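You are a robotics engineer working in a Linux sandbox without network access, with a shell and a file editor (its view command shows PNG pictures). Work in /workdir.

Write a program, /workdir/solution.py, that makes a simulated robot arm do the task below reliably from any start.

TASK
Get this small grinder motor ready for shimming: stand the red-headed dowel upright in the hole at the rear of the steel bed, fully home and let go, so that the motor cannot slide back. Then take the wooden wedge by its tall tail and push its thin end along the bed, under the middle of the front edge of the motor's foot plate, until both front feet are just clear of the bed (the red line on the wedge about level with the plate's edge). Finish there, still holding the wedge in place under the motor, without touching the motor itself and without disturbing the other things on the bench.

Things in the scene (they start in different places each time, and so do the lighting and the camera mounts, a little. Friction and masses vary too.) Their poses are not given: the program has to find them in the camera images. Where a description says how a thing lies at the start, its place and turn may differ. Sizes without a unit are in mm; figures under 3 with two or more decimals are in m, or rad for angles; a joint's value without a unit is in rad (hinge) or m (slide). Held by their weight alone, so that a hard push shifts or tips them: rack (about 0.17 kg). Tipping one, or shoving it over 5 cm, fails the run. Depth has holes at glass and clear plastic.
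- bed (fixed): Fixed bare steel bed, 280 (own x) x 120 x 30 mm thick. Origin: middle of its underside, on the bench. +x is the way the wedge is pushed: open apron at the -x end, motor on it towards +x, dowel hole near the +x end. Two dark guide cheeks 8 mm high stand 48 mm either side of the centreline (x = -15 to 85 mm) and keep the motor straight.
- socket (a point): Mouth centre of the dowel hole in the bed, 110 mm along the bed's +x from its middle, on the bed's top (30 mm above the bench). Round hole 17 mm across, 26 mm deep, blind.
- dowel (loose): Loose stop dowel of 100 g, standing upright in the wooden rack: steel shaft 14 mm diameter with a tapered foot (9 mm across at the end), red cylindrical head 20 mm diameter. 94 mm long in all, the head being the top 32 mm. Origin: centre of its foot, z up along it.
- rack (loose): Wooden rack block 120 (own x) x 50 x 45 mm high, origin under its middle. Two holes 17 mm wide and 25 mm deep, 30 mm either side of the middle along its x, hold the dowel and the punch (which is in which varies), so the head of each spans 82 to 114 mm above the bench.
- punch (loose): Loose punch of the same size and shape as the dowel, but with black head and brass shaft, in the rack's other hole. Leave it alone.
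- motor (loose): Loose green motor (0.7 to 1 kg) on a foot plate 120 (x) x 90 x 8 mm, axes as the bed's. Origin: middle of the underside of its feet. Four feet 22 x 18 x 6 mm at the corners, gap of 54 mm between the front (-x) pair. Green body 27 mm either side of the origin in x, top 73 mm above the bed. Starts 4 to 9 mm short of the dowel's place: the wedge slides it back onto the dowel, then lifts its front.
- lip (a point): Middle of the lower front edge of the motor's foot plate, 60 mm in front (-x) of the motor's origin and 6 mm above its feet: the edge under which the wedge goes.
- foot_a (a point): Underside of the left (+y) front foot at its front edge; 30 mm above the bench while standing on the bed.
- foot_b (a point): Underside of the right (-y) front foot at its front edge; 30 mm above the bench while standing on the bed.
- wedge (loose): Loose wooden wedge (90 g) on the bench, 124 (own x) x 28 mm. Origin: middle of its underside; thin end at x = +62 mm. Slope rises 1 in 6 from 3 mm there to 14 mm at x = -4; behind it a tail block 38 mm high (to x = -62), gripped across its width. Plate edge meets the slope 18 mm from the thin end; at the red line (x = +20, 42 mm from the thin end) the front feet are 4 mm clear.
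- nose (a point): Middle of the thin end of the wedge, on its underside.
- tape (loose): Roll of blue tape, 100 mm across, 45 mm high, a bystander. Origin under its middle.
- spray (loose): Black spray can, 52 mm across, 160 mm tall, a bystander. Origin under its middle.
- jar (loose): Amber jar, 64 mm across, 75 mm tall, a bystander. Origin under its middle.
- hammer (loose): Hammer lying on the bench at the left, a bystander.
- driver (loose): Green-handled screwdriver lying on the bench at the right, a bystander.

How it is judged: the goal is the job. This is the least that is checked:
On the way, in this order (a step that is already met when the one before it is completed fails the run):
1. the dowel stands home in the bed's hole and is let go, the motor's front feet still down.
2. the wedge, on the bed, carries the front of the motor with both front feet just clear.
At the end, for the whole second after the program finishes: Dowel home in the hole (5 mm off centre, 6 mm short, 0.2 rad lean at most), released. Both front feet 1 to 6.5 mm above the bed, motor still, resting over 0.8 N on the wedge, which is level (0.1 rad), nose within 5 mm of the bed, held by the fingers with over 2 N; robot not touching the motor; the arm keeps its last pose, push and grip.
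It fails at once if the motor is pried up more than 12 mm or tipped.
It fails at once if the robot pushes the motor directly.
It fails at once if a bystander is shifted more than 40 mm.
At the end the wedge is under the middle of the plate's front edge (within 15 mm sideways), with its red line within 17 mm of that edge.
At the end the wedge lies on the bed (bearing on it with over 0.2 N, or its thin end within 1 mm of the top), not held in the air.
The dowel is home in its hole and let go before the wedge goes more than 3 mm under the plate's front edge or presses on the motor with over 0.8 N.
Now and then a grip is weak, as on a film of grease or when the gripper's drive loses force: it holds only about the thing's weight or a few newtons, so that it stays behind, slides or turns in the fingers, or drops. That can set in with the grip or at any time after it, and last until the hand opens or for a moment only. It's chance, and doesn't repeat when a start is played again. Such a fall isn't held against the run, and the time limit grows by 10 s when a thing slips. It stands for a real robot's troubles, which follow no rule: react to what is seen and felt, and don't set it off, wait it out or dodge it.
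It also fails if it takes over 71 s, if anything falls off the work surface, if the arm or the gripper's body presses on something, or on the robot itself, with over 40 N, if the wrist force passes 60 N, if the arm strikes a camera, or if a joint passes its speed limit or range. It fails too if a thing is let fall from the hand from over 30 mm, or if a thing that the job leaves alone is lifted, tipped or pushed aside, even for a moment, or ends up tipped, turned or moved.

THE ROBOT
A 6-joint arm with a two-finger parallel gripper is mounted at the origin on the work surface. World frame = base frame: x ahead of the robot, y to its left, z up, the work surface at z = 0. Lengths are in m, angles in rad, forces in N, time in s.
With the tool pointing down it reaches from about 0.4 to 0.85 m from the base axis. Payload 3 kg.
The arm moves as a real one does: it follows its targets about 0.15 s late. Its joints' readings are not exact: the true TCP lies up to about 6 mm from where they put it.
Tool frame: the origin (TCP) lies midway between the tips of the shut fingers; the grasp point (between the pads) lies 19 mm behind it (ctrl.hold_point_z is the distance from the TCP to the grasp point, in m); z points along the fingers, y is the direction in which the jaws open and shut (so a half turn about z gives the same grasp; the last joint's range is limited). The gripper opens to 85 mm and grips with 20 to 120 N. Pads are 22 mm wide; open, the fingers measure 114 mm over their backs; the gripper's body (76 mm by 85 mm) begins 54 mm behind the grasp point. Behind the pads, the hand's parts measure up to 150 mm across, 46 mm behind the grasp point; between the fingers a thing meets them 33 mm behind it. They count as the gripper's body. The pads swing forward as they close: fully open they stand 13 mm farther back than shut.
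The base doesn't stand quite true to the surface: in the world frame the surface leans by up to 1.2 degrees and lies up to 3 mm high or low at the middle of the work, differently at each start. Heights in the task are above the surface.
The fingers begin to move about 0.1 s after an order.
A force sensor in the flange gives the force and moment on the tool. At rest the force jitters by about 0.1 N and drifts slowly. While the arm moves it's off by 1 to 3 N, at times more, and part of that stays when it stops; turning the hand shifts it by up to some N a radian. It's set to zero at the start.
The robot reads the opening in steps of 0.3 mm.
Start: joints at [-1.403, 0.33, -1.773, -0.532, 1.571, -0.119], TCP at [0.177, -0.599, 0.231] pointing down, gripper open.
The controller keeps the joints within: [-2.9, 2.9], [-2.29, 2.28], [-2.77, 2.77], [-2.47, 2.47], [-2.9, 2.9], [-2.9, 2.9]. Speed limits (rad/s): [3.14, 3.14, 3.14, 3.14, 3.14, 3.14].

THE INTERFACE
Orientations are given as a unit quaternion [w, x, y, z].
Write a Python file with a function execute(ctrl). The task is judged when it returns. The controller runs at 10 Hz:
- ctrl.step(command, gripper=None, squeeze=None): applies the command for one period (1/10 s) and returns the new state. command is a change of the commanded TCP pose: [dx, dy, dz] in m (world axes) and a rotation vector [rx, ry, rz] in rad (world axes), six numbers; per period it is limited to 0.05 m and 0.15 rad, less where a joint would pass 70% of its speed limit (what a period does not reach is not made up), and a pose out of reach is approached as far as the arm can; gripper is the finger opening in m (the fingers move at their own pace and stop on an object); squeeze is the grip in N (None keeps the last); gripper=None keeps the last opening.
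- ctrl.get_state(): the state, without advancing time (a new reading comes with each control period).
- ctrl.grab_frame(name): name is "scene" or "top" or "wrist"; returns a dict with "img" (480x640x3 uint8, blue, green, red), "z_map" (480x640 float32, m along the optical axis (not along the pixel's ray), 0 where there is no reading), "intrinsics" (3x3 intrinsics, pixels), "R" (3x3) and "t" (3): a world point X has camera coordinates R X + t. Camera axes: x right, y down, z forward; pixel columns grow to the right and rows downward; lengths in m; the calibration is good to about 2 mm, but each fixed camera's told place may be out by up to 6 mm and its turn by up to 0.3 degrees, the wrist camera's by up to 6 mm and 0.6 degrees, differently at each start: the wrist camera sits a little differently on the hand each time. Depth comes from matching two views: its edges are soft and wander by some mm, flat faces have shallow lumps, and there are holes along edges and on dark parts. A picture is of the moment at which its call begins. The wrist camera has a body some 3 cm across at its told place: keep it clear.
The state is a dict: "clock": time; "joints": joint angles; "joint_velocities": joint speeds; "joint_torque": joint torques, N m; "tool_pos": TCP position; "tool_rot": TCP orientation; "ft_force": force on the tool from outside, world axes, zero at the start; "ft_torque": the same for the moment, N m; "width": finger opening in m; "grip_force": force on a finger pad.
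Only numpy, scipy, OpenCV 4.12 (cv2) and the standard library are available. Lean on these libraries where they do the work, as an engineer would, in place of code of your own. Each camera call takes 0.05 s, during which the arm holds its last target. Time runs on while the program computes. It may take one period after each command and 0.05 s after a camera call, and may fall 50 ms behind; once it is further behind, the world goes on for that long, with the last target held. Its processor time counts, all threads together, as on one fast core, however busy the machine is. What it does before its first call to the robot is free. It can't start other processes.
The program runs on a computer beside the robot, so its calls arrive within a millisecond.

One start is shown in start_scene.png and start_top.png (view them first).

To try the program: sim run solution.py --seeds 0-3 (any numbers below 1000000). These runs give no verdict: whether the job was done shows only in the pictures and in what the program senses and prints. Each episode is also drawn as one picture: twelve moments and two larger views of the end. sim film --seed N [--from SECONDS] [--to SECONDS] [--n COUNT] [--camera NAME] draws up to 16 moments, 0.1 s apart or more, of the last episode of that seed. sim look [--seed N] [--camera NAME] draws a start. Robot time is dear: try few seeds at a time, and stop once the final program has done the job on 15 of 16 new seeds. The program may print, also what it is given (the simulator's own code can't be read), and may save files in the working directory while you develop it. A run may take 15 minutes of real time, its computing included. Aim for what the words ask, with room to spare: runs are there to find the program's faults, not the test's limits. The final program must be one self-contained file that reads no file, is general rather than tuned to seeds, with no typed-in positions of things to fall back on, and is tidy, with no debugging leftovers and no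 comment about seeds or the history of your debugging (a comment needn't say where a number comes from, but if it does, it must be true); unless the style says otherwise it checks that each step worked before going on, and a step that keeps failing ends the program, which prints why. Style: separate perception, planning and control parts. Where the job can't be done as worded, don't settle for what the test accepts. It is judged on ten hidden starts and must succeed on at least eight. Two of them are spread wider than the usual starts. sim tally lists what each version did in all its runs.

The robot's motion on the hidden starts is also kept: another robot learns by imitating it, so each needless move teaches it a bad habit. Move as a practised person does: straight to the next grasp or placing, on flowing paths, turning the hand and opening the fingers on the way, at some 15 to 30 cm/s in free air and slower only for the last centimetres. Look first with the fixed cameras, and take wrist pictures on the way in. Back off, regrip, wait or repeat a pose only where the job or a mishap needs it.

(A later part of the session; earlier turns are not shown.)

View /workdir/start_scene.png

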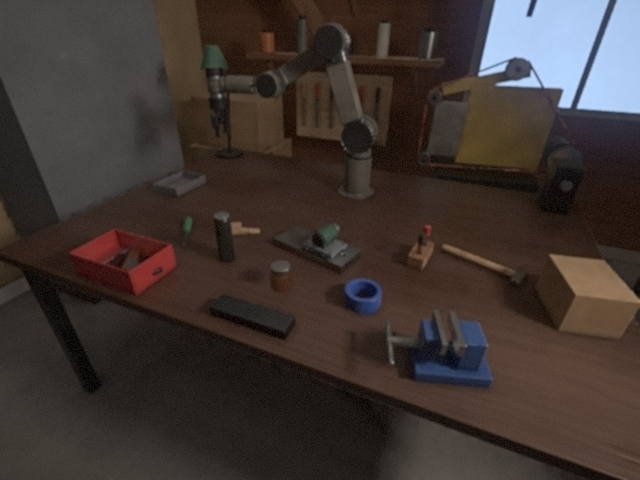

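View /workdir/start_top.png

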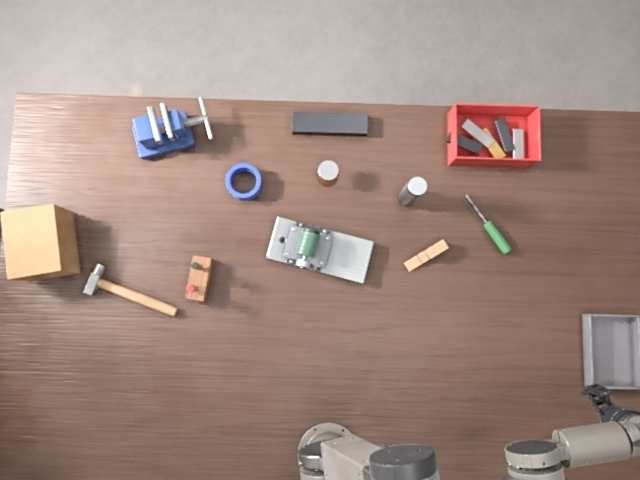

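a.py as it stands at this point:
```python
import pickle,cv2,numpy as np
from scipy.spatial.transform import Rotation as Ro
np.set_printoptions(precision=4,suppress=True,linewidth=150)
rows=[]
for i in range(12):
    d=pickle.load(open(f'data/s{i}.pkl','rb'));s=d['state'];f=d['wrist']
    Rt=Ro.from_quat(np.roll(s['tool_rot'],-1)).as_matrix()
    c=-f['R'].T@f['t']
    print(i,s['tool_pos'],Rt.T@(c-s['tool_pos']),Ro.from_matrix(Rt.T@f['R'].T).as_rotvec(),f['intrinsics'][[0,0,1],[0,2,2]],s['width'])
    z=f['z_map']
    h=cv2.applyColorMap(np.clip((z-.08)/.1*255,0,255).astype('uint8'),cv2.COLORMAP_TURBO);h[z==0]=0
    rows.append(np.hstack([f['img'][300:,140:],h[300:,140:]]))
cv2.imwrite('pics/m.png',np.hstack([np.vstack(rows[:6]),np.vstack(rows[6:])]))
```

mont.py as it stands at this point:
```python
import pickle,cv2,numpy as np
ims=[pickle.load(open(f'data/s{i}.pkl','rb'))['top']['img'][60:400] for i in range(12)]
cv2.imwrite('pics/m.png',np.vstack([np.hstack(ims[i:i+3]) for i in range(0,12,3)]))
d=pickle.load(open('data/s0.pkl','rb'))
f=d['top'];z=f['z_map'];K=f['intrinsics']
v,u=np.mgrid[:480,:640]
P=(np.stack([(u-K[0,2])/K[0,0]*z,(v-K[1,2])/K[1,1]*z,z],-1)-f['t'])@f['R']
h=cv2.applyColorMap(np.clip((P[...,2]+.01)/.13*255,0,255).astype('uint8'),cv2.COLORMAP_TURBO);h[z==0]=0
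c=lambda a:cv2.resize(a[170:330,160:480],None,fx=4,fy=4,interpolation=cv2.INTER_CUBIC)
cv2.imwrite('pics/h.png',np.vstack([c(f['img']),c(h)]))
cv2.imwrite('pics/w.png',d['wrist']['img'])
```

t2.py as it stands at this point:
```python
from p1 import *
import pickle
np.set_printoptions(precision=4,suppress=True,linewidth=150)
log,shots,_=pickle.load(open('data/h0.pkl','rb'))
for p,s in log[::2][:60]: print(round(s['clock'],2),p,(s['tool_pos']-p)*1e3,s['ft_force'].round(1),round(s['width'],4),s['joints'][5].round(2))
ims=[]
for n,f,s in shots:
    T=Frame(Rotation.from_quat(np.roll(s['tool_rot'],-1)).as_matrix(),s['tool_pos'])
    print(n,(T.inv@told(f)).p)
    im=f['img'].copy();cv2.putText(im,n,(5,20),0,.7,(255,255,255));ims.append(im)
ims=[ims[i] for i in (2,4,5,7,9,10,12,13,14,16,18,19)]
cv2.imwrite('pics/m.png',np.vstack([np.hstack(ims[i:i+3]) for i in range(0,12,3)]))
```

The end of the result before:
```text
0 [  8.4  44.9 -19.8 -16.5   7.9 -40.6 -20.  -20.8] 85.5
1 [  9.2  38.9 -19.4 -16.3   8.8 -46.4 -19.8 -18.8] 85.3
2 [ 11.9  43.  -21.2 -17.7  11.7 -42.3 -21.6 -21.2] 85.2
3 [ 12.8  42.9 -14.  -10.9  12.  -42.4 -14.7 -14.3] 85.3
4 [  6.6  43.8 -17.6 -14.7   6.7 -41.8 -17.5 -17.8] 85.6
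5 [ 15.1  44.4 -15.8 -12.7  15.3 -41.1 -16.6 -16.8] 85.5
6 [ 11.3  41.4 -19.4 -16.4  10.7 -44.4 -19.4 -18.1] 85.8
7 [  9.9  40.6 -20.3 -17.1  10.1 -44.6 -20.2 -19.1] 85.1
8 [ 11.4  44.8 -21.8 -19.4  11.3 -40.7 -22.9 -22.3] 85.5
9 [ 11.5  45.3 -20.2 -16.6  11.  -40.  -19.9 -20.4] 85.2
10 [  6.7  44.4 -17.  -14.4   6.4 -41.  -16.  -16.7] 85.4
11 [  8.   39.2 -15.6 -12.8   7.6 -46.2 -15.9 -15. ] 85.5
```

```bash
cd /workdir; cat > solution.py <<'E'
"""Stand the stop dowel in the bed's hole, then push the wedge under the motor's foot plate.

The parts are geometry, perception, planning, control and the job that ties them together.
Poses are in the bench frame (the world frame, levelled so that the bench is z = 0) unless a
name says otherwise. A hand pose is the vector (x, y, z, yaw, pitch) of the TCP.
"""
from collections import deque

import cv2
import numpy as np
from scipy.optimize import least_squares
from scipy.spatial.transform import Rotation

cv2.setNumThreads(1)

MM = 1e-3
DT = 0.1

BED_TOP = 30 * MM
SOCKET_X = 110 * MM
SOCKET_DEPTH = 26 * MM
RACK_TOP = 45 * MM
DOWEL_LENGTH = 94 * MM
HEAD_MIDDLE = 78 * MM       # from the dowel's foot
PLATE_TOP = 14 * MM         # above the bed, with the feet down
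LIP_X = -24 * MM            # along the bed, roughly, before the motor is pushed back
NOSE_X = 62 * MM            # along the wedge
RED_LINE_X = 20 * MM


class Failure(Exception):
    """A step that cannot be done; the message says why."""


# ---------------------------------------------------------------------------------- geometry

class Frame:
    """A rigid transform; calling it maps points from its own axes to its parent's."""

    def __init__(self, R=np.eye(3), p=(0, 0, 0)):
        self.R, self.p = np.asarray(R, float), np.asarray(p, float)

    @staticmethod
    def at(x, y, z=0.0, yaw=0.0, pitch=0.0):
        cy, sy, cp, sp = np.cos(yaw), np.sin(yaw), np.cos(pitch), np.sin(pitch)
        return Frame([[cy * cp, -sy, cy * sp], [sy * cp, cy, sy * sp], [-sp, 0, cp]], (x, y, z))

    def __call__(self, points):
        return np.asarray(points) @ self.R.T + self.p

    def __matmul__(self, other):
        return Frame(self.R @ other.R, self(other.p))

    def moved(self, shift):
        return Frame(self.R, self.p + shift)

    @property
    def inv(self):
        return Frame(self.R.T, -self.R.T @ self.p)

    @property
    def pose(self):
        """(x, y, z, yaw, pitch), leaving out any roll."""
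        yaw = np.arctan2(-self.R[0, 1], self.R[1, 1])
        return np.r_[self.p, yaw, np.arctan2(-self.R[2, 0], self.R[2, 2])]


# The hand frame is the tool frame turned over: z up along the hand, x towards the wrist camera.
FLIP = Frame(np.diag([1.0, -1.0, -1.0]))


def wrap(angle):
    return (angle + np.pi) % (2 * np.pi) - np.pi


def between(values, low, high):
    return (values >= low) & (values <= high)


def thin(points, count):
    return points[::max(1, len(points) // count)]


def outline_gap(points, outline):
    """Signed distance of 2-D points from a polyline."""
    start, edge = outline[:-1], np.diff(outline, axis=0)
    rel = points[:, None] - start
    along = np.clip((rel * edge).sum(-1) / (edge * edge).sum(-1), 0, 1)
    gap = np.linalg.norm(rel - along[..., None] * edge, axis=-1)
    side = np.sign(rel[..., 0] * edge[:, 1] - rel[..., 1] * edge[:, 0])
    return np.take_along_axis(gap * side, gap.argmin(1)[:, None], 1)[:, 0]


# -------------------------------------------------------------------------------- perception

def in_box(x, y, x0, x1, half_width):
    return between(x, x0, x1) & (abs(y) <= half_width)


def relief(height, half_x, half_y, step):
    """Points of a thing's upper surface and of the ground round it, from a function in mm."""
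    x, y = np.mgrid[step / 2 - half_x:half_x:step, step / 2 - half_y:half_y:step].reshape(2, -1)
    return np.c_[x, y, height(x, y)] * MM


BED_RELIEF = relief(lambda x, y: np.select(
    [in_box(x, y, 12, 62, 40), in_box(x, y, -24, 96, 45), in_box(x, y, -140, 140, 60)],
    [95, 44, 30]), 152, 72, 4)
RACK_RELIEF = relief(lambda x, y: np.select(
    [np.hypot(abs(x) - 30, y) < 10, in_box(x, y, -60, 60, 25)], [114, 45]), 70, 35, 2.5)
WEDGE_RELIEF = relief(lambda x, y: np.select(
    [in_box(x, y, -62, -4, 14), in_box(x, y, -4, 62, 14)], [38, 3 + (62 - x) / 6]), 72, 24, 2)
DOWEL_OUTLINE = np.array([(4.5, 0), (7, 8), (7, 62), (10, 62), (10, 94), (0, 94)]) * MM
WEDGE_OUTLINE = np.array([(62, 3), (-4, 14), (-4, 38), (-62, 38)]) * MM


class View:
    """A picture with depth; camera is the camera's frame, hand the hand's frame at the time."""

    def __init__(self, shot, camera, hand=None):
        self.img, self.depth, self.K = shot["img"], shot["z_map"], shot["intrinsics"]
        self.camera, self.hand = camera, hand

    def project(self, points):
        local = self.camera.inv(points)
        return local[..., :2] / np.maximum(local[..., 2:], MM) * self.K.diagonal()[:2] + self.K[:2, 2]

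    def patch(self, frame=Frame(), low=None, high=None, step=1):
        """Points (in frame, NaN without a reading) and colours of the pixels that show a box."""
        (u0, v0), (u1, v1) = (0, 0), self.depth.shape[::-1]
        if low is not None:
            corners = self.project(frame(np.array(np.meshgrid(*zip(low, high))).reshape(3, -1).T))
            u0, v0 = np.clip(corners.min(0), 0, (u1 - 2, v1 - 2)).astype(int)
            u1, v1 = np.clip(corners.max(0), (u0 + 2, v0 + 2), (u1, v1)).astype(int)
        window = np.s_[v0:v1:step, u0:u1:step]
        v, u = np.mgrid[window]
        z = np.where(self.depth[window] > 0, self.depth[window], np.nan)
        local = np.stack([(u - self.K[0, 2]) / self.K[0, 0] * z,
                          (v - self.K[1, 2]) / self.K[1, 1] * z, z], -1)
        return (frame.inv @ self.camera)(local), self.img[window]

    def points(self, frame, low, high, step=1):
        """The points (in frame) that lie in a box given in mm, and their colours."""
        low, high = np.multiply(low, MM), np.multiply(high, MM)
        points, colours = self.patch(frame, low, high, step)
        inside = between(points, low, high).all(-1)
        return points[inside], colours[inside]


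def told_camera(shot):
    return Frame(shot["R"], shot["t"]).inv


def sample(image, pixels):
    return cv2.remap(image, np.float32(pixels)[None], None, cv2.INTER_LINEAR,
                     borderMode=cv2.BORDER_REPLICATE)[0]


def redness(colours):
    """About 0.5 for red paint, under 0.2 for wood, steel and brass."""
    blue, green, red = np.moveaxis(np.float32(colours), -1, 0)
    return (red - green - 1.5 * abs(green - blue)) / (red + 10)


def is_red(colours):
    return redness(colours) > 0.27


def find_bench(shot):
    """The bench frame in the world, from a fixed camera's picture."""
    points, _ = View(shot, told_camera(shot)).points(Frame(), (300, -500, -40), (850, 500, 40), 4)
    terms = np.c_[points[:, :2], np.ones(len(points))]
    keep = abs(points[:, 2] - np.median(points[:, 2])) < 15 * MM
    for tolerance in (10, 7, 6):
        plane = np.linalg.lstsq(terms[keep], points[keep, 2], rcond=None)[0]
        keep = abs(terms @ plane - points[:, 2]) < tolerance * MM
    return Frame(Rotation.from_rotvec([plane[1], -plane[0], 0]).as_matrix(), (0, 0, plane[2]))


def wrist_mount_error(view):
    """What to add to the wrist camera's told place (hand axes), from the wide-open pads."""
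    points, _ = view.patch(view.hand)
    rough = cv2.morphologyEx(view.depth, cv2.MORPH_GRADIENT, np.ones((3, 3))) > 5 * MM
    points = points[~rough & between(points[..., 2], -5 * MM, 36 * MM)]
    fronts, faces = [], []
    for side in (-1, 1):
        pad = points[(points[:, 1] * side > 30 * MM) & (abs(points[:, 0]) < 25 * MM)]
        if len(pad) < 200:
            raise Failure("the wrist camera does not see the finger pads")
        x, y = pad[:, 0] - np.percentile(pad[:, 0], 85), pad[:, 1] * side
        y = y - np.percentile(y, 15)
        fronts.append(np.median(pad[(x > -1.5 * MM) & between(y, 1.5 * MM, 5 * MM), 0]))
        faces.append(pad[between(x, -16 * MM, -3 * MM) & (y < 3 * MM)])
    tip = np.percentile(faces[0][:, 2], 3) - 2.4 * MM    # the smooth part ends short of the tip
    seen = [np.mean(fronts), np.mean([np.median(face[:, 1]) for face in faces]), tip]
    return np.array([11 * MM, 0, 13 * MM]) - seen


class HeightMap:
    """Heights above the bench for each pixel of a view, and the things they show."""

    def __init__(self, view):
        self.view = view
        self.points, _ = view.patch()
        x, y, z = np.moveaxis(self.points, -1, 0)
        read = np.float32(view.depth > 0)
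        self.height = (cv2.blur(np.float32(np.nan_to_num(z)), (3, 3))
                       / np.maximum(cv2.blur(read, (3, 3)), 0.05))
        self.in_reach = between(x, 0.2, 0.95) & (abs(y) < 0.7)

    def blobs(self, mask, least, most):
        """Point sets of the connected parts of a mask whose area is within limits (mm^2)."""
        mask = mask & self.in_reach
        closed = cv2.morphologyEx(np.uint8(mask), cv2.MORPH_CLOSE, np.ones((3, 3), np.uint8))
        count, labels = cv2.connectedComponents(closed)
        pixel_area = (self.view.depth[mask] / self.view.K[0, 0] / MM) ** 2
        labels, points = labels[mask], self.points[mask]
        areas = np.bincount(labels, pixel_area, count)
        return [points[labels == i] for i in np.flatnonzero(between(areas, least, most))]

    def misfit(self, model, pose):
        points = Frame.at(*pose)(model)
        error = sample(self.height, self.view.project(points)) - points[:, 2]
        return np.minimum(abs(error), 30 * MM).mean()

    def refine(self, model, pose):
        """Slide and turn a relief from pose (x, y, z, yaw) to where it fits best."""
        moves = np.diag([1, 1, 0, 1.5 / model[:, 0].max()])[[0, 1, 3]] * MM
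        best = self.misfit(model, pose)
        for size in (4, 2, 1, 0.5):
            for _ in range(12):
                trials = pose + size * np.vstack([moves, -moves])
                misfits = [self.misfit(model, trial) for trial in trials]
                if min(misfits) >= best:
                    break
                best, pose = min(misfits), trials[np.argmin(misfits)]
        return Frame.at(*pose), best

    def match(self, name, model, anchor_x, blobs, worst):
        """The frame of the relief that has its point (anchor_x, 0) on one of the blobs."""
        trials = [np.r_[blob[:, :2].mean(0) - anchor_x * np.array([np.cos(yaw), np.sin(yaw)]), 0, yaw]
                  for blob in blobs for yaw in np.arange(-np.pi, np.pi, np.pi / 18)]
        if trials:
            frame, misfit = self.refine(model, min(trials, key=lambda t: self.misfit(model[::5], t)))
            if misfit < worst:
                return frame
        raise Failure(f"the {name} is not to be seen")

    def bed(self):
        """The middle of the bed's top."""
        green = cv2.inRange(cv2.cvtColor(self.view.img, cv2.COLOR_BGR2HSV), (40, 25, 0), (95, 255, 255))
        motors = self.blobs((green > 0) & (self.height > 70 * MM), 400, 15000)
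        return self.match("bed", BED_RELIEF, 37 * MM, motors, 11 * MM).moved((0, 0, BED_TOP))

    def racked_dowel(self):
        """The foot of the dowel, with x along the rack."""
        rack = self.match("rack", RACK_RELIEF, 30 * MM,
                          self.blobs(self.height > 75 * MM, 60, 1000), 16 * MM)
        heads = rack(np.array([(30, 0, 114), (-30, 0, 114)]) * MM)
        colours = sample(cv2.blur(self.view.img, (3, 3)), self.view.project(heads))
        return Frame(rack.R, heads[redness(colours).argmax()] - (0, 0, DOWEL_LENGTH))

    def wedge(self):
        tails = self.blobs(self.height > 24 * MM, 600, 3500)
        return self.match("wedge", WEDGE_RELIEF, -33 * MM, tails, 8 * MM)

    def obstacles(self):
        """Points of whatever stands on the bench, the arm left out."""
        solid = cv2.erode(self.height, np.ones((2, 2))) > 15 * MM
        return self.points[solid & self.in_reach & (self.points[..., 2] < 0.2)][::2]


def see_standing_dowel(view, guess):
    """An upright dowel near guess, from the top of its head; None if it is not there."""
    points, colours = view.points(guess, (-32, -32, 65), (32, 32, 125))
    head = points[is_red(colours)]
    if len(head) < 150:
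        return None
    top = head[head[:, 2] > np.percentile(head[:, 2], 90) - 3 * MM]
    centre, radius = cv2.minEnclosingCircle(np.float32(top[:, :2] / MM))
    if not 8 < radius < 13:
        return None
    return guess @ Frame(p=(centre[0] * MM, centre[1] * MM, np.median(top[:, 2]) - DOWEL_LENGTH))


def see_held_dowel(view, floor):
    """The dowel's frame in the hand, from what shows above height floor; None if it is gone."""
    points, colours = view.points(view.hand, (-70, -8, -95), (70, 8, 48), 2)
    head = points[is_red(colours) & (points[:, 2] > -35 * MM)]
    if len(head) < 40:
        return None
    points = thin(points[view.hand(points)[:, 2] > floor], 500)

    def frame(params):
        return Frame.at(params[0], params[3], params[1], 0, params[2]) @ Frame(p=(0, 0, -HEAD_MIDDLE))

    def gaps(params, cloud):
        local = frame(params).inv(cloud)
        return outline_gap(np.c_[np.hypot(local[:, 0], local[:, 1]), local[:, 2]], DOWEL_OUTLINE) / MM

    x, z = np.percentile(head[:, 0], 95) - 10 * MM, np.percentile(head[:, 2], 95) - 16 * MM
    start = max(([x, z, lean, 0] for lean in np.arange(-0.6, 0.61, 0.1)),
                key=lambda params: (abs(gaps(params, points)) < 2).sum())
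    near = points[abs(gaps(start, points)) < 5]
    fit = least_squares(gaps, start, args=(near,), loss="cauchy", f_scale=0.7,
                        x_scale=[MM, MM, 0.02, MM], max_nfev=12)
    return frame(fit.x) if (abs(fit.fun) < 1.5).sum() > 100 else None


def see_socket(view, guess):
    """The mouth of the hole near guess; None if it is hidden or out of sight."""
    points, _ = view.patch(guess, np.array([-32, -32, -12]) * MM, np.array([32, 32, 12]) * MM)
    z = points[..., 2]
    steel = z[(abs(z) < 10 * MM) & between(points[..., 0], 0, 25 * MM)]
    if len(steel) < 500:
        return None
    level = np.median(steel)
    eye = guess.inv(view.camera.p)
    on_bed = (eye + (points - eye) * ((level - eye[2]) / (z - eye[2]))[..., None])[..., :2]
    sunk = cv2.morphologyEx(np.uint8(z < level - 2 * MM), cv2.MORPH_CLOSE, np.ones((3, 3), np.uint8))
    count, labels = cv2.connectedComponents(sunk)
    for label in range(1, count):
        hole = np.float32(on_bed[(labels == label) & np.isfinite(z)] / MM)
        if len(hole) < 150:
            continue
        hull = cv2.convexHull(hole)
        centre, radius = cv2.minEnclosingCircle(hull)
        if 7.5 < radius < 12 and cv2.contourArea(hull) > 0.8 * np.pi * radius ** 2:
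            return guess @ Frame(p=(centre[0] * MM, centre[1] * MM, level))
    return None


def see_resting_wedge(view, guess):
    """A wedge that stands on its underside near guess; None if it is not clearly seen."""
    points, _ = view.points(guess, (-58, -10, 24), (-8, 10, 52), 2)
    if len(points) < 40:
        return None
    start = np.r_[guess.p[:2], guess.p[2] + np.median(points[:, 2]) - 38 * MM, guess.pose[3]]
    frame, misfit = HeightMap(view).refine(WEDGE_RELIEF, start)
    return frame if misfit < 5 * MM else None


def see_held_wedge(view, reach=NOSE_X):
    """The wedge's frame in the hand, from its part behind x = reach; None if it is gone."""
    points, colours = view.points(view.hand, (-45, -9, -75), (110, 9, 48), 2)
    blue, _, red = np.float32(colours).T
    points = thin(points[red > 1.15 * blue], 500)[:, ::2]
    tail = points[(abs(points[:, 0]) < 12 * MM) & (points[:, 1] > -2 * MM)]
    if len(tail) < 10:
        return None

    def frame(params):
        return Frame.at(params[0], 0, params[1], 0, params[2]) @ Frame(p=(4 * MM, 0, -38 * MM))

    def local(params, cloud):
        return frame(params).inv(np.insert(cloud, 1, 0, axis=1))[:, ::2]

    def gaps(params, cloud):
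        return outline_gap(local(params, cloud), WEDGE_OUTLINE) / MM

    slope, level = np.polyfit(tail[:, 0], tail[:, 1], 1)
    top = points[abs(points[:, 1] - level - slope * points[:, 0]) < 2.5 * MM]
    if len(top) < 20:
        return None
    corner = np.percentile(top[:, 0], 98)
    start = [corner, level + slope * corner, -np.arctan(slope)]
    near = points[(abs(gaps(start, points)) < 6) & (local(start, points)[:, 0] < reach)]
    fit = least_squares(gaps, start, args=(near,), loss="cauchy", f_scale=0.7,
                        x_scale=[MM, MM, 0.02], max_nfev=12)
    return frame(fit.x) if (abs(fit.fun) < 1.5).sum() > 80 else None


def see_plate(view, guess):
    """The point of the bed under the middle of the plate's front edge, near guess, and the
    heights of the plate's two front corners above the bed; None if they are not in sight."""
    points, _ = view.points(guess, (-45, -62, -10), (35, 62, 34), 2)
    x, y, z = points.T
    apron = z[between(x, -45 * MM, -16 * MM) & between(abs(y), 24 * MM, 50 * MM) & (z < 9 * MM)]
    if len(apron) < 100:
        return None
    level = np.median(apron)
    plate = between(z - level, 11.5 * MM, 28 * MM) & (x > -20 * MM)
    edges, heights = [], []
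    for side in (-1, 1):
        wing = plate & between(y * side, 22 * MM, 38 * MM)
        if wing.sum() < 60:
            return None
        edges.append(np.percentile(x[wing], 2))
        heights.append(np.median(z[wing & (x < edges[-1] + 6 * MM)]) - level)
    front = y[plate & between(x - max(edges), 1 * MM, 6 * MM)]
    if len(front) < 50 or abs(edges[0] - edges[1]) > 6 * MM:
        return None
    right, left = np.percentile(front, (1, 99))
    if abs(left - right - 88 * MM) > 7 * MM:
        return None
    return guess @ Frame(p=(np.mean(edges), (left + right) / 2, level)), np.array(heights)


# ---------------------------------------------------------------------------------- planning

FREE_SPEED = 0.29
CARRY_SPEED = 0.24
RISE_SPEED = 0.18
TURN_SPEED = 1.2
NEAREST_REACH = 0.44
LAST_JOINT_LIMIT = 2.82
MARGIN = 14 * MM

# Boxes (x from, x to, half width, underside) in the hand frame.
HAND_BOXES = np.array([(-12, 12, 42, 0), (-20, 20, 66, 45), (-40, 40, 66, 68), (55, 95, 35, 122)]) * MM


def ease(ticks, ramp):
    """Shares of a move for each tick: a smooth start and stop about a steady middle."""
    shares = np.convolve(np.ones(max(1, ticks - ramp + 1)), np.hanning(ramp + 2)[1:-1])
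    return shares / shares.sum()


def stroke(change, speed):
    """Steps that make a change of hand pose in a straight line."""
    change = np.asarray(change, float)
    length, turn = np.linalg.norm(change[:3]), np.linalg.norm(change[3:])
    steady = max(length / speed, turn / TURN_SPEED) / DT
    ramp = 7 if max(length / 0.04, turn / 0.3) > 1 else 4
    return np.outer(ease(int(np.ceil(steady)) + ramp - 1, ramp), change)


def upward(height):
    return np.array([0, 0, height, 0, 0])


def overlay(steps, more, delay=0):
    """The sum of two sequences of steps, the second starting delay ticks later."""
    total = np.zeros((max(len(steps), delay + len(more)), 5))
    total[:len(steps)] += steps
    total[delay:delay + len(more)] += more
    return total


def ticks_to_cover(steps, distance):
    return int(np.searchsorted(np.linalg.norm(np.cumsum(steps[:, :3], 0), axis=1), distance))


def last_joint(pose):
    """Angle of the last joint with the hand pointing down; the arm's plane is 74 mm off axis."""
    return np.arctan2(pose[1], pose[0]) - np.arcsin(74 * MM / np.hypot(pose[0], pose[1])) - pose[3]


def within_turn(pose, period=2 * np.pi, near=None):
    """The pose with the equivalent yaw that the last joint can reach (nearest to near)."""
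    yaws = pose[3] + period * np.arange(-4, 5)
    excess = np.maximum(abs(last_joint(pose) + pose[3] - yaws) - LAST_JOINT_LIMIT, 0)
    yaw = yaws[np.argmin(100 * excess + abs(yaws - (pose[3] if near is None else near)))]
    middle = last_joint(pose) + pose[3]
    return np.r_[pose[:3], np.clip(yaw, middle - LAST_JOINT_LIMIT, middle + LAST_JOINT_LIMIT), pose[4]]


def level_path(start, goal, speed):
    """Steps from start to over the goal, bowed outwards where the line is too near the base."""
    steps = stroke((goal - start) * [1, 1, 0, 1, 1], speed)
    line = start[:2] + np.cumsum(steps[:, :2], 0)
    radii = np.linalg.norm(line, axis=1)
    lack = min(NEAREST_REACH, radii[0], radii[-1]) - radii.min()
    if lack > 5 * MM:
        done = np.linalg.norm(line - start[:2], axis=1) / np.linalg.norm((goal - start)[:2])
        bow = np.diff(np.r_[0, 4 * done * (1 - done)]) * lack
        steps[:, :2] += np.outer(bow, line[radii.argmin()] / radii.min())
    return steps


def clear_heights(poses, obstacles, boxes):
    """For each hand pose, the TCP height at which the boxes pass over the obstacles."""
    heights = np.zeros(len(poses))
    for i, pose in enumerate(poses):
        near = obstacles[(abs(obstacles[:, :2] - pose[:2]) < 0.14).all(1)]
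        x, y, z = Frame.at(*pose[:2], 0, pose[3]).inv(near).T
        for x0, x1, half_width, underside in boxes:
            under = z[in_box(x, y, x0 - MARGIN, x1 + MARGIN, half_width + MARGIN)]
            heights[i] = max(heights[i], under.max(initial=0) + MARGIN - underside)
    return heights


def transfer(start, goal, leave, enter, obstacles, boxes, speed):
    """One flowing move: up, across and down. The hand rises straight as far as height leave,
    comes straight down from height enter, and clears the obstacles in between."""
    across = level_path(start, goal, speed)
    poses = start + np.cumsum(across, 0)
    away = np.linalg.norm(poses[:, :2] - start[:2], axis=1) > 3 * MM
    short = np.linalg.norm(poses[:, :2] - goal[:2], axis=1) > 3 * MM
    needed = np.where(away & short, clear_heights(poses, obstacles, boxes), 0)
    needed = np.maximum(needed, np.maximum(np.where(away & (np.cumsum(away) <= 2), leave, 0),
                                           np.where(short & (np.cumsum(short[::-1])[::-1] <= 2), enter, 0)))
    peak = max(start[2], goal[2], needed.max() + 8 * MM)
    up, down = stroke(upward(peak - start[2]), RISE_SPEED), stroke(upward(goal[2] - peak), RISE_SPEED)

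    def is_clear(steps, delay):
        z = start[2] + np.cumsum(overlay(steps, 0 * across, delay)[:, 2])
        return (z[delay:delay + len(across)] >= needed - 0.1 * MM).all()

    delay = next(d for d in range(len(up) + 1) if is_clear(up, d))
    end = delay + len(across)
    fall = next(d for d in range(max(0, end - len(down)), end + len(up) + 1)
                if is_clear(overlay(up, down, d), delay))
    return overlay(overlay(up, down, fall), across, delay)


# ----------------------------------------------------------------------------------- control

FORCE_LIMIT = 25.0


class Arm:
    """Streams a queue of pose steps to the robot. Moves and corrections add up in the queue."""

    def __init__(self, ctrl, bench):
        self.ctrl, self.bench = ctrl, bench
        self.state = ctrl.get_state()
        self.sent = self.tool_in_world()
        self.target = self.hand.pose
        self.queue = np.zeros((0, 5))
        self.forces = deque([self.state["ft_force"]], maxlen=3)
        self.mount_error = np.zeros(3)
        self.opening = self.squeeze = None

    def tool_in_world(self):
        turn = Rotation.from_quat(np.roll(self.state["tool_rot"], -1))
        return Frame(turn.as_matrix(), self.state["tool_pos"])

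    @property
    def hand(self):
        return self.bench.inv @ self.tool_in_world() @ FLIP

    @property
    def goal(self):
        return self.target + self.queue.sum(0)

    @property
    def force(self):
        return np.asarray(self.state["ft_force"])

    def tare(self):
        return np.mean(self.forces, 0)

    def view(self, shot):
        camera = self.bench.inv @ told_camera(shot)
        return View(shot, camera.moved(self.hand.R @ self.mount_error), self.hand)

    def look(self):
        self.state = self.ctrl.get_state()
        return self.view(self.ctrl.grab_frame("wrist"))

    def add(self, steps, delay=0):
        self.queue = overlay(self.queue, steps, delay)

    def steer(self, goal, ticks=4):
        """Bend the move in progress so that it ends at goal."""
        self.add(np.outer(ease(ticks, ticks), goal - self.goal))

    def halt(self):
        self.queue = self.queue[:0]

    def brake(self):
        """Drop the rest of the move and come smoothly to rest."""
        self.queue = self.queue[:1] * np.array([[0.7], [0.3]]) if len(self.queue) else self.queue
        self.finish()

    def tick(self, step=0.0):
        self.target = self.target + self.queue[:1].sum(0) + step
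        self.queue = self.queue[1:]
        wanted = self.bench @ Frame.at(*self.target) @ FLIP
        shift = wanted.p - self.sent.p
        turn = Rotation.from_matrix(wanted.R @ self.sent.R.T).as_rotvec()
        shift *= 0.045 / max(np.linalg.norm(shift), 0.045)
        turn *= 0.145 / max(np.linalg.norm(turn), 0.145)
        self.sent = Frame(Rotation.from_rotvec(turn).as_matrix() @ self.sent.R, self.sent.p + shift)
        self.state = self.ctrl.step(np.r_[shift, turn], gripper=self.opening, squeeze=self.squeeze)
        self.forces.append(self.force)

    def finish(self, leaving=0):
        while len(self.queue) > leaving:
            self.tick()

    def grip(self, squeeze):
        """Close the fingers until they stop; returns the opening."""
        self.opening, self.squeeze = 0.0, squeeze
        for count in range(15):
            before = self.state["width"]
            self.tick()
            if count >= 2 and abs(self.state["width"] - before) < 0.7 * MM:
                break
        return self.state["width"]

    def release(self, opening):
        """Open the fingers, waiting only until they are off the thing."""
        clear = min(self.state["width"] + 5 * MM, opening - MM)
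        self.opening = opening
        for _ in range(8):
            self.tick()
            if self.state["width"] > clear:
                break

    def press_down(self, zero, force, most):
        """Finish the move and creep on down, by at most most, until force is felt from below."""
        floor = self.goal[2] - most
        while self.force[2] - zero[2] < force:
            if self.target[2] < floor:
                return False
            self.tick(upward(min(0, -0.8 * MM - self.queue[:1, 2].sum())))
        self.halt()
        return True


# --------------------------------------------------------------------------------------- job

TRIES = 4
DOWEL_OPENING = 48 * MM
WEDGE_OPENING = 54 * MM
DOWEL_GRIP = Frame(p=(0, 0, 57 * MM))           # the hand in the dowel's frame
WEDGE_GRIP = Frame(p=(-31 * MM, 0, 8 * MM))     # the hand in the wedge's frame


class Mishap(Exception):
    """A try that went wrong and may be made again."""


class Job:
    def __init__(self, ctrl):
        top, wrist = ctrl.grab_frame("top"), ctrl.grab_frame("wrist")
        bench = find_bench(top)
        self.arm = Arm(ctrl, bench)
        self.arm.mount_error = wrist_mount_error(self.arm.view(wrist))
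        survey = HeightMap(View(top, bench.inv @ told_camera(top)))
        bed = survey.bed()
        self.socket = bed @ Frame(p=(SOCKET_X, 0, 0))
        self.lip = bed @ Frame(p=(LIP_X, 0, 0))
        self.dowel, self.wedge = survey.racked_dowel(), survey.wedge()
        self.obstacles = survey.obstacles()
        self.forget(self.dowel, (-22, -22, 30), (22, 22, 120))
        self.forget(self.wedge, (-72, -24, -10), (72, 24, 55))
        self.held = None

    def forget(self, frame, low, high):
        inside = between(frame.inv(self.obstacles) / MM, low, high).all(1)
        self.obstacles = self.obstacles[~inside]

    def shift_map(self, shift):
        """Carry a correction found with the wrist camera over to all that has been located."""
        self.dowel, self.socket, self.lip, self.wedge = (
            frame.moved(shift) for frame in (self.dowel, self.socket, self.lip, self.wedge))
        self.obstacles = self.obstacles + shift

    def go(self, goal, leave, enter, load=None):
        boxes = HAND_BOXES if load is None else np.vstack([HAND_BOXES, load])
        speed = FREE_SPEED if load is None else CARRY_SPEED
        self.arm.add(transfer(self.arm.goal, goal, leave, enter, self.obstacles, boxes, speed),
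                     max(0, len(self.arm.queue) - 2))

    def distance_to_goal(self):
        """How far the hand still has to go: across and down."""
        rest = self.arm.hand.p - self.arm.goal[:3]
        return np.linalg.norm(rest[:2]), rest[2]

    # The dowel

    def pick_dowel(self):
        arm = self.arm
        goal = within_turn((self.dowel @ DOWEL_GRIP).pose, np.pi, self.socket.pose[3] - 1.0)
        arm.opening = DOWEL_OPENING
        self.go(goal, 0, goal[2] + 65 * MM)
        sightings = 0
        while len(arm.queue):
            arm.tick()
            across, down = self.distance_to_goal()
            if sightings < 2 and across < (70 * MM, 12 * MM)[sightings] and down > 40 * MM:
                seen = see_standing_dowel(arm.look(), self.dowel)
                dbg('head', seen and (seen.p - self.dowel.p) / MM, across, down)
                if seen:
                    sightings += 1
                    self.shift_map(seen.p - self.dowel.p)
                    arm.steer(np.r_[(self.dowel @ DOWEL_GRIP).p, goal[3:]])
        width = arm.grip(60)
        dbg('grip', width)

    def carry_dowel(self):
        arm = self.arm
        self.held = DOWEL_GRIP.inv
        hover = 30 * MM

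        def over_socket(height):
            return within_turn((self.socket @ Frame(p=(0, 0, height)) @ Frame.at(*self.held.p, 0, self.held.pose[4]).inv).pose)

        goal = over_socket(hover)
        self.go(goal, arm.goal[2] + 35 * MM, goal[2], np.array([(-8, 8, 8, -57)]) * MM)
        count = 0
        while len(arm.queue):
            arm.tick()
            count += 1
            across, down = self.distance_to_goal()
            if count % 3 == 0 or across < 30 * MM:
                view = arm.look()
                held = see_held_dowel(view, RACK_TOP + 5 * MM)
                seen = see_socket(view, self.socket) if across < 80 * MM else None
                dbg('held', held and held.pose * 1e3, 'socket', seen and (seen.p - self.socket.p) / MM, across, down)
                self.held = held or self.held
                if seen:
                    self.shift_map(seen.p - self.socket.p)
                    if np.linalg.norm(over_socket(hover)[:3] - arm.goal[:3]) > MM:
                        arm.steer(over_socket(hover))
        arm.add(stroke(over_socket(-SOCKET_DEPTH + 2 * MM) - arm.goal, 0.04))
        zero = arm.tare()
        dbg('press', arm.press_down(zero, 6, 6 * MM), self.socket.inv((arm.hand @ self.held).p) / MM)
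        arm.release(DOWEL_OPENING)

    # The wedge

    def pick_wedge(self):
        arm = self.arm
        goal = within_turn((self.wedge @ WEDGE_GRIP).pose)
        self.go(goal, arm.goal[2] + 55 * MM, goal[2] + 60 * MM)
        arm.opening = WEDGE_OPENING
        sightings = 0
        while len(arm.queue):
            arm.tick()
            across, down = self.distance_to_goal()
            if sightings < 2 and across < (50 * MM, 12 * MM)[sightings] and down > 35 * MM:
                seen = see_resting_wedge(arm.look(), self.wedge)
                dbg('wedge', seen and (seen.pose - self.wedge.pose) / MM, across, down)
                if seen:
                    sightings += 1
                    self.wedge = seen
                    arm.steer(within_turn((self.wedge @ WEDGE_GRIP).pose))
        dbg('grip', arm.grip(80))

    def carry_wedge(self):
        arm = self.arm
        self.held = WEDGE_GRIP.inv

        def on_bed(depth, height):
            return within_turn((self.lip @ Frame(p=(depth - NOSE_X, 0, height)) @ self.held.inv).pose)

        goal = on_bed(-14 * MM, 4 * MM)
        self.go(goal, arm.goal[2] + 15 * MM, goal[2] + 14 * MM, np.array([(-31, 93, 14, -8)]) * MM)
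        count = 0
        while len(arm.queue):
            arm.tick()
            count += 1
            across, down = self.distance_to_goal()
            if count % 3 == 0 or across < 30 * MM:
                view = arm.look()
                held = see_held_wedge(view)
                seen = see_plate(view, self.lip) if across < 80 * MM else None
                dbg('held', held and held.pose * 1e3, 'lip', seen and ((seen[0].p - self.lip.p) / MM, seen[1] / MM), across, down)
                self.held = held or self.held
                if seen:
                    self.lip = seen[0]
                    if np.linalg.norm(on_bed(-14 * MM, 4 * MM)[:3] - arm.goal[:3]) > MM:
                        arm.steer(on_bed(-14 * MM, 4 * MM))
        zero = arm.tare()
        dbg('press', arm.press_down(zero, 2.5, 9 * MM), self.lip.inv((arm.hand @ self.held).p) / MM)
        for _ in range(45):
            view = arm.look()
            depth = self.lip.inv((arm.hand @ self.held)((NOSE_X, 0, 0)))[0]
            held = see_held_wedge(view, NOSE_X - max(depth + 5 * MM, 0))
            seen = see_plate(view, self.lip)
            dbg('push', depth / MM, held and held.pose * 1e3, seen and (self.lip.inv(seen[0].p) / MM, seen[1] / MM), arm.force - zero)
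            self.held = held or self.held
            if seen:
                self.lip = seen[0]
            rest = RED_LINE_X * -1 - self.lip.inv((Frame.at(*arm.target) @ self.held).p)[0]
            if depth > 41 * MM or np.linalg.norm(arm.force - zero) > FORCE_LIMIT:
                break
            step = np.clip(0.5 * rest, 0, 4 * MM) * self.lip.R[:, 0]
            step[2] += np.clip((arm.force[2] - zero[2] - 4) * 0.02 * MM, -0.3 * MM, 0.3 * MM)
            arm.tick(np.r_[step, 0, 0])
        for _ in range(5):
            arm.tick()
        arm.look()

    def run(self):
        self.pick_dowel()
        self.carry_dowel()
        self.pick_wedge()
        self.carry_wedge()


def execute(ctrl):
    try:
        Job(ctrl).run()
    except Failure as reason:
        print(f"Stopped: {reason}.")
E
cat > harness.txt <<'E'

_ctrl=None
np.set_printoptions(precision=1,suppress=True,linewidth=200)
def dbg(*a):
    print('%.2f'%_ctrl.get_state()['clock'],*[round(x,4) if isinstance(x,float) else x for x in a])
class _Rec:
    def __init__(s,c): s.c=c;s.log=[];s.shots=[];s.hold_point_z=c.hold_point_z
    def get_state(s): return s.c.get_state()
    def step(s,cmd,gripper=None,squeeze=None):
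        st=s.c.step(cmd,gripper=gripper,squeeze=squeeze);s.log.append((np.array(cmd),gripper,st));return st
    def grab_frame(s,n):
        st=s.c.get_state();f=s.c.grab_frame(n);s.shots.append((n,f,st));return f
_execute=execute
def execute(ctrl):
    import pickle,os,traceback
    global _ctrl
    _ctrl=r=_Rec(ctrl)
    try: _execute(r)
    except Exception: print(traceback.format_exc())
    r.grab_frame('wrist')
    n=len([f for f in os.listdir('data') if f.startswith('r')])
    print('record',n)
    pickle.dump((r.log,r.shots),open('data/r%d.pkl'%n,'wb'))
E
cat > t5.py <<'E'
from solution import *
import pickle,time
np.set_printoptions(precision=1,suppress=True,linewidth=150)
class C:
    def __init__(s,d): s.d=d
    def grab_frame(s,n): return s.d[n]
    def get_state(s): return s.d['state']
for i in range(12):
    d=pickle.load(open(f'data/s{i}.pkl','rb'));t=time.process_time();j=Job(C(d));t=time.process_time()-t
    goal = within_turn((j.dowel @ DOWEL_GRIP).pose, np.pi, j.socket.pose[3] - 1.0)
    t1=time.process_time();j.go(goal,0,goal[2]+.065);t1=time.process_time()-t1
    print(i,j.arm.mount_error*1e3,j.dowel.pose*1e3,goal*1e3,len(j.obstacles),len(j.arm.queue),round(t,2),round(t1,3))
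d=pickle.load(open(f'data/s0.pkl','rb'));j=Job(C(d))
log,shots,fr=pickle.load(open('data/h0.pkl','rb'))
for n,f,s in shots:
    j.arm.state=s;v=j.arm.view(f);t=time.process_time()
    if 'rack' in n: r=see_standing_dowel(v,j.dowel);r=r and (r.pose-j.dowel.pose)*1e3
    elif 'hole' in n: r=see_socket(v,j.socket);r=r and (j.socket.inv(r.p))*1e3
    elif 'lip' in n: r=see_plate(v,j.lip);r=r and (j.lip.inv(r[0].p)*1e3,r[1]*1e3)
    elif 'wedge' in n: r=see_resting_wedge(v,j.wedge);r=r and (r.pose-j.wedge.pose)*1e3
    else: continue
    print(n,r,round(time.process_time()-t,3))
E
python3 t5.py
```

```text
0 [ 2.9  2.2 -1.1] [ 568.2  318.3   20.  -370.9    0. ] [ 568.2  318.3   77.  -370.9   -0. ] 7087 46 0.33 0.013
1 [ 2.  -3.8 -0.9] [  502.4   275.8    20.  -3130.7     0. ] [502.4 275.8  77.   10.9  -0. ] 6985 44 0.2 0.013
2 [-0.8  0.4 -2.3] [  575.7   303.8    20.  -3108.9     0. ] [575.7 303.8  77.   32.7  -0. ] 6956 45 0.36 0.013
3 [-1.4  0.2  4.5] [ 496.2  318.5   20.  -163.6    0. ] [ 496.2  318.5   77.  -163.6   -0. ] 6988 45 0.52 0.013
4 [4.4 1.  0.7] [ 573.1  303.3   20.  2814.3    0. ] [ 573.1  303.3   77.  -327.2   -0. ] 6824 45 1.81 0.014
5 [-4.2  1.7  2.7] [ 439.9  327.6   20.  3065.2    0. ] [439.9 327.6  77.  -76.4  -0. ] 7058 45 0.53 0.011
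6 [ 0.  -1.5 -1. ] [ 537.4  405.2   20.  -218.2    0. ] [ 537.4  405.2   77.  -218.2   -0. ] 7096 48 0.59 0.015
7 [ 1.  -2.  -1.7] [ 567.3  262.5   20.  2770.7    0. ] [ 567.3  262.5   77.  -370.9   -0. ] 7018 44 0.2 0.014
8 [-0.4  2.  -4. ] [  486.3   397.3    20.  -2836.2     0. ] [486.3 397.3  77.  305.4  -0. ] 7063 49 0.2 0.016
9 [-0.3  2.7 -1.2] [ 573.5  233.5   20.  -403.6    0. ] [ 573.5  233.5   77.  -403.6   -0. ] 6663 44 0.19 0.012
10 [4.4 1.7 1. ] [392.1 266.3  20.  141.8   0. ] [392.1 266.3  77.  141.8  -0. ] 6962 42 0.18 0.017
11 [ 3.2 -3.5  2.6] [ 390.8  359.5   20.  3108.9    0. ] [390.8 359.5  77.  -32.7  -0. ] 6965 45 0.18 0.013
rack42 [-2.5  3.5  1.7  0.  -0. ] 0.073
rack45 [-2.3  2.8  1.2  0.  -0. ] 0.003
rack48 [-1.9  3.5  1.   0.  -0. ] 0.002
rack [-2.3  3.   1.   0.  -0. ] 0.003
rack2 [-2.5  2.   0.7  0.  -0. ] 0.319
hole12 [ 4.2  3.7 -0.1] 0.009
hole15 [3.5 4.4 0.6] 0.002
hole18 [2.1 4.4 1. ] 0.002
hole [1.7 4.9 1. ] 0.002
hole2 [1.9 4.1 1. ] 0.002
hole3 [2.2 4.5 1.1] 0.002
lip (array([3.1, 4.8, 1.2]), array([14., 14.])) 0.002
lip2 (array([3.4, 4.2, 0.9]), array([13.9, 14. ])) 0.004
lip3 (array([3.3, 4.7, 1.2]), array([13.8, 14.1])) 0.002
wedge12 None 0.988
wedge15 [ 0.   1.5  1.3 42.3  0. ] 0.054
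wedge18 [ 0.  -0.5  1.1 31.7  0. ] 0.045
wedge [-0.5 -0.5  1.1 42.3  0. ] 0.046
wedge2 [-0.5 -0.5  0.5 42.3  0. ] 0.045
```

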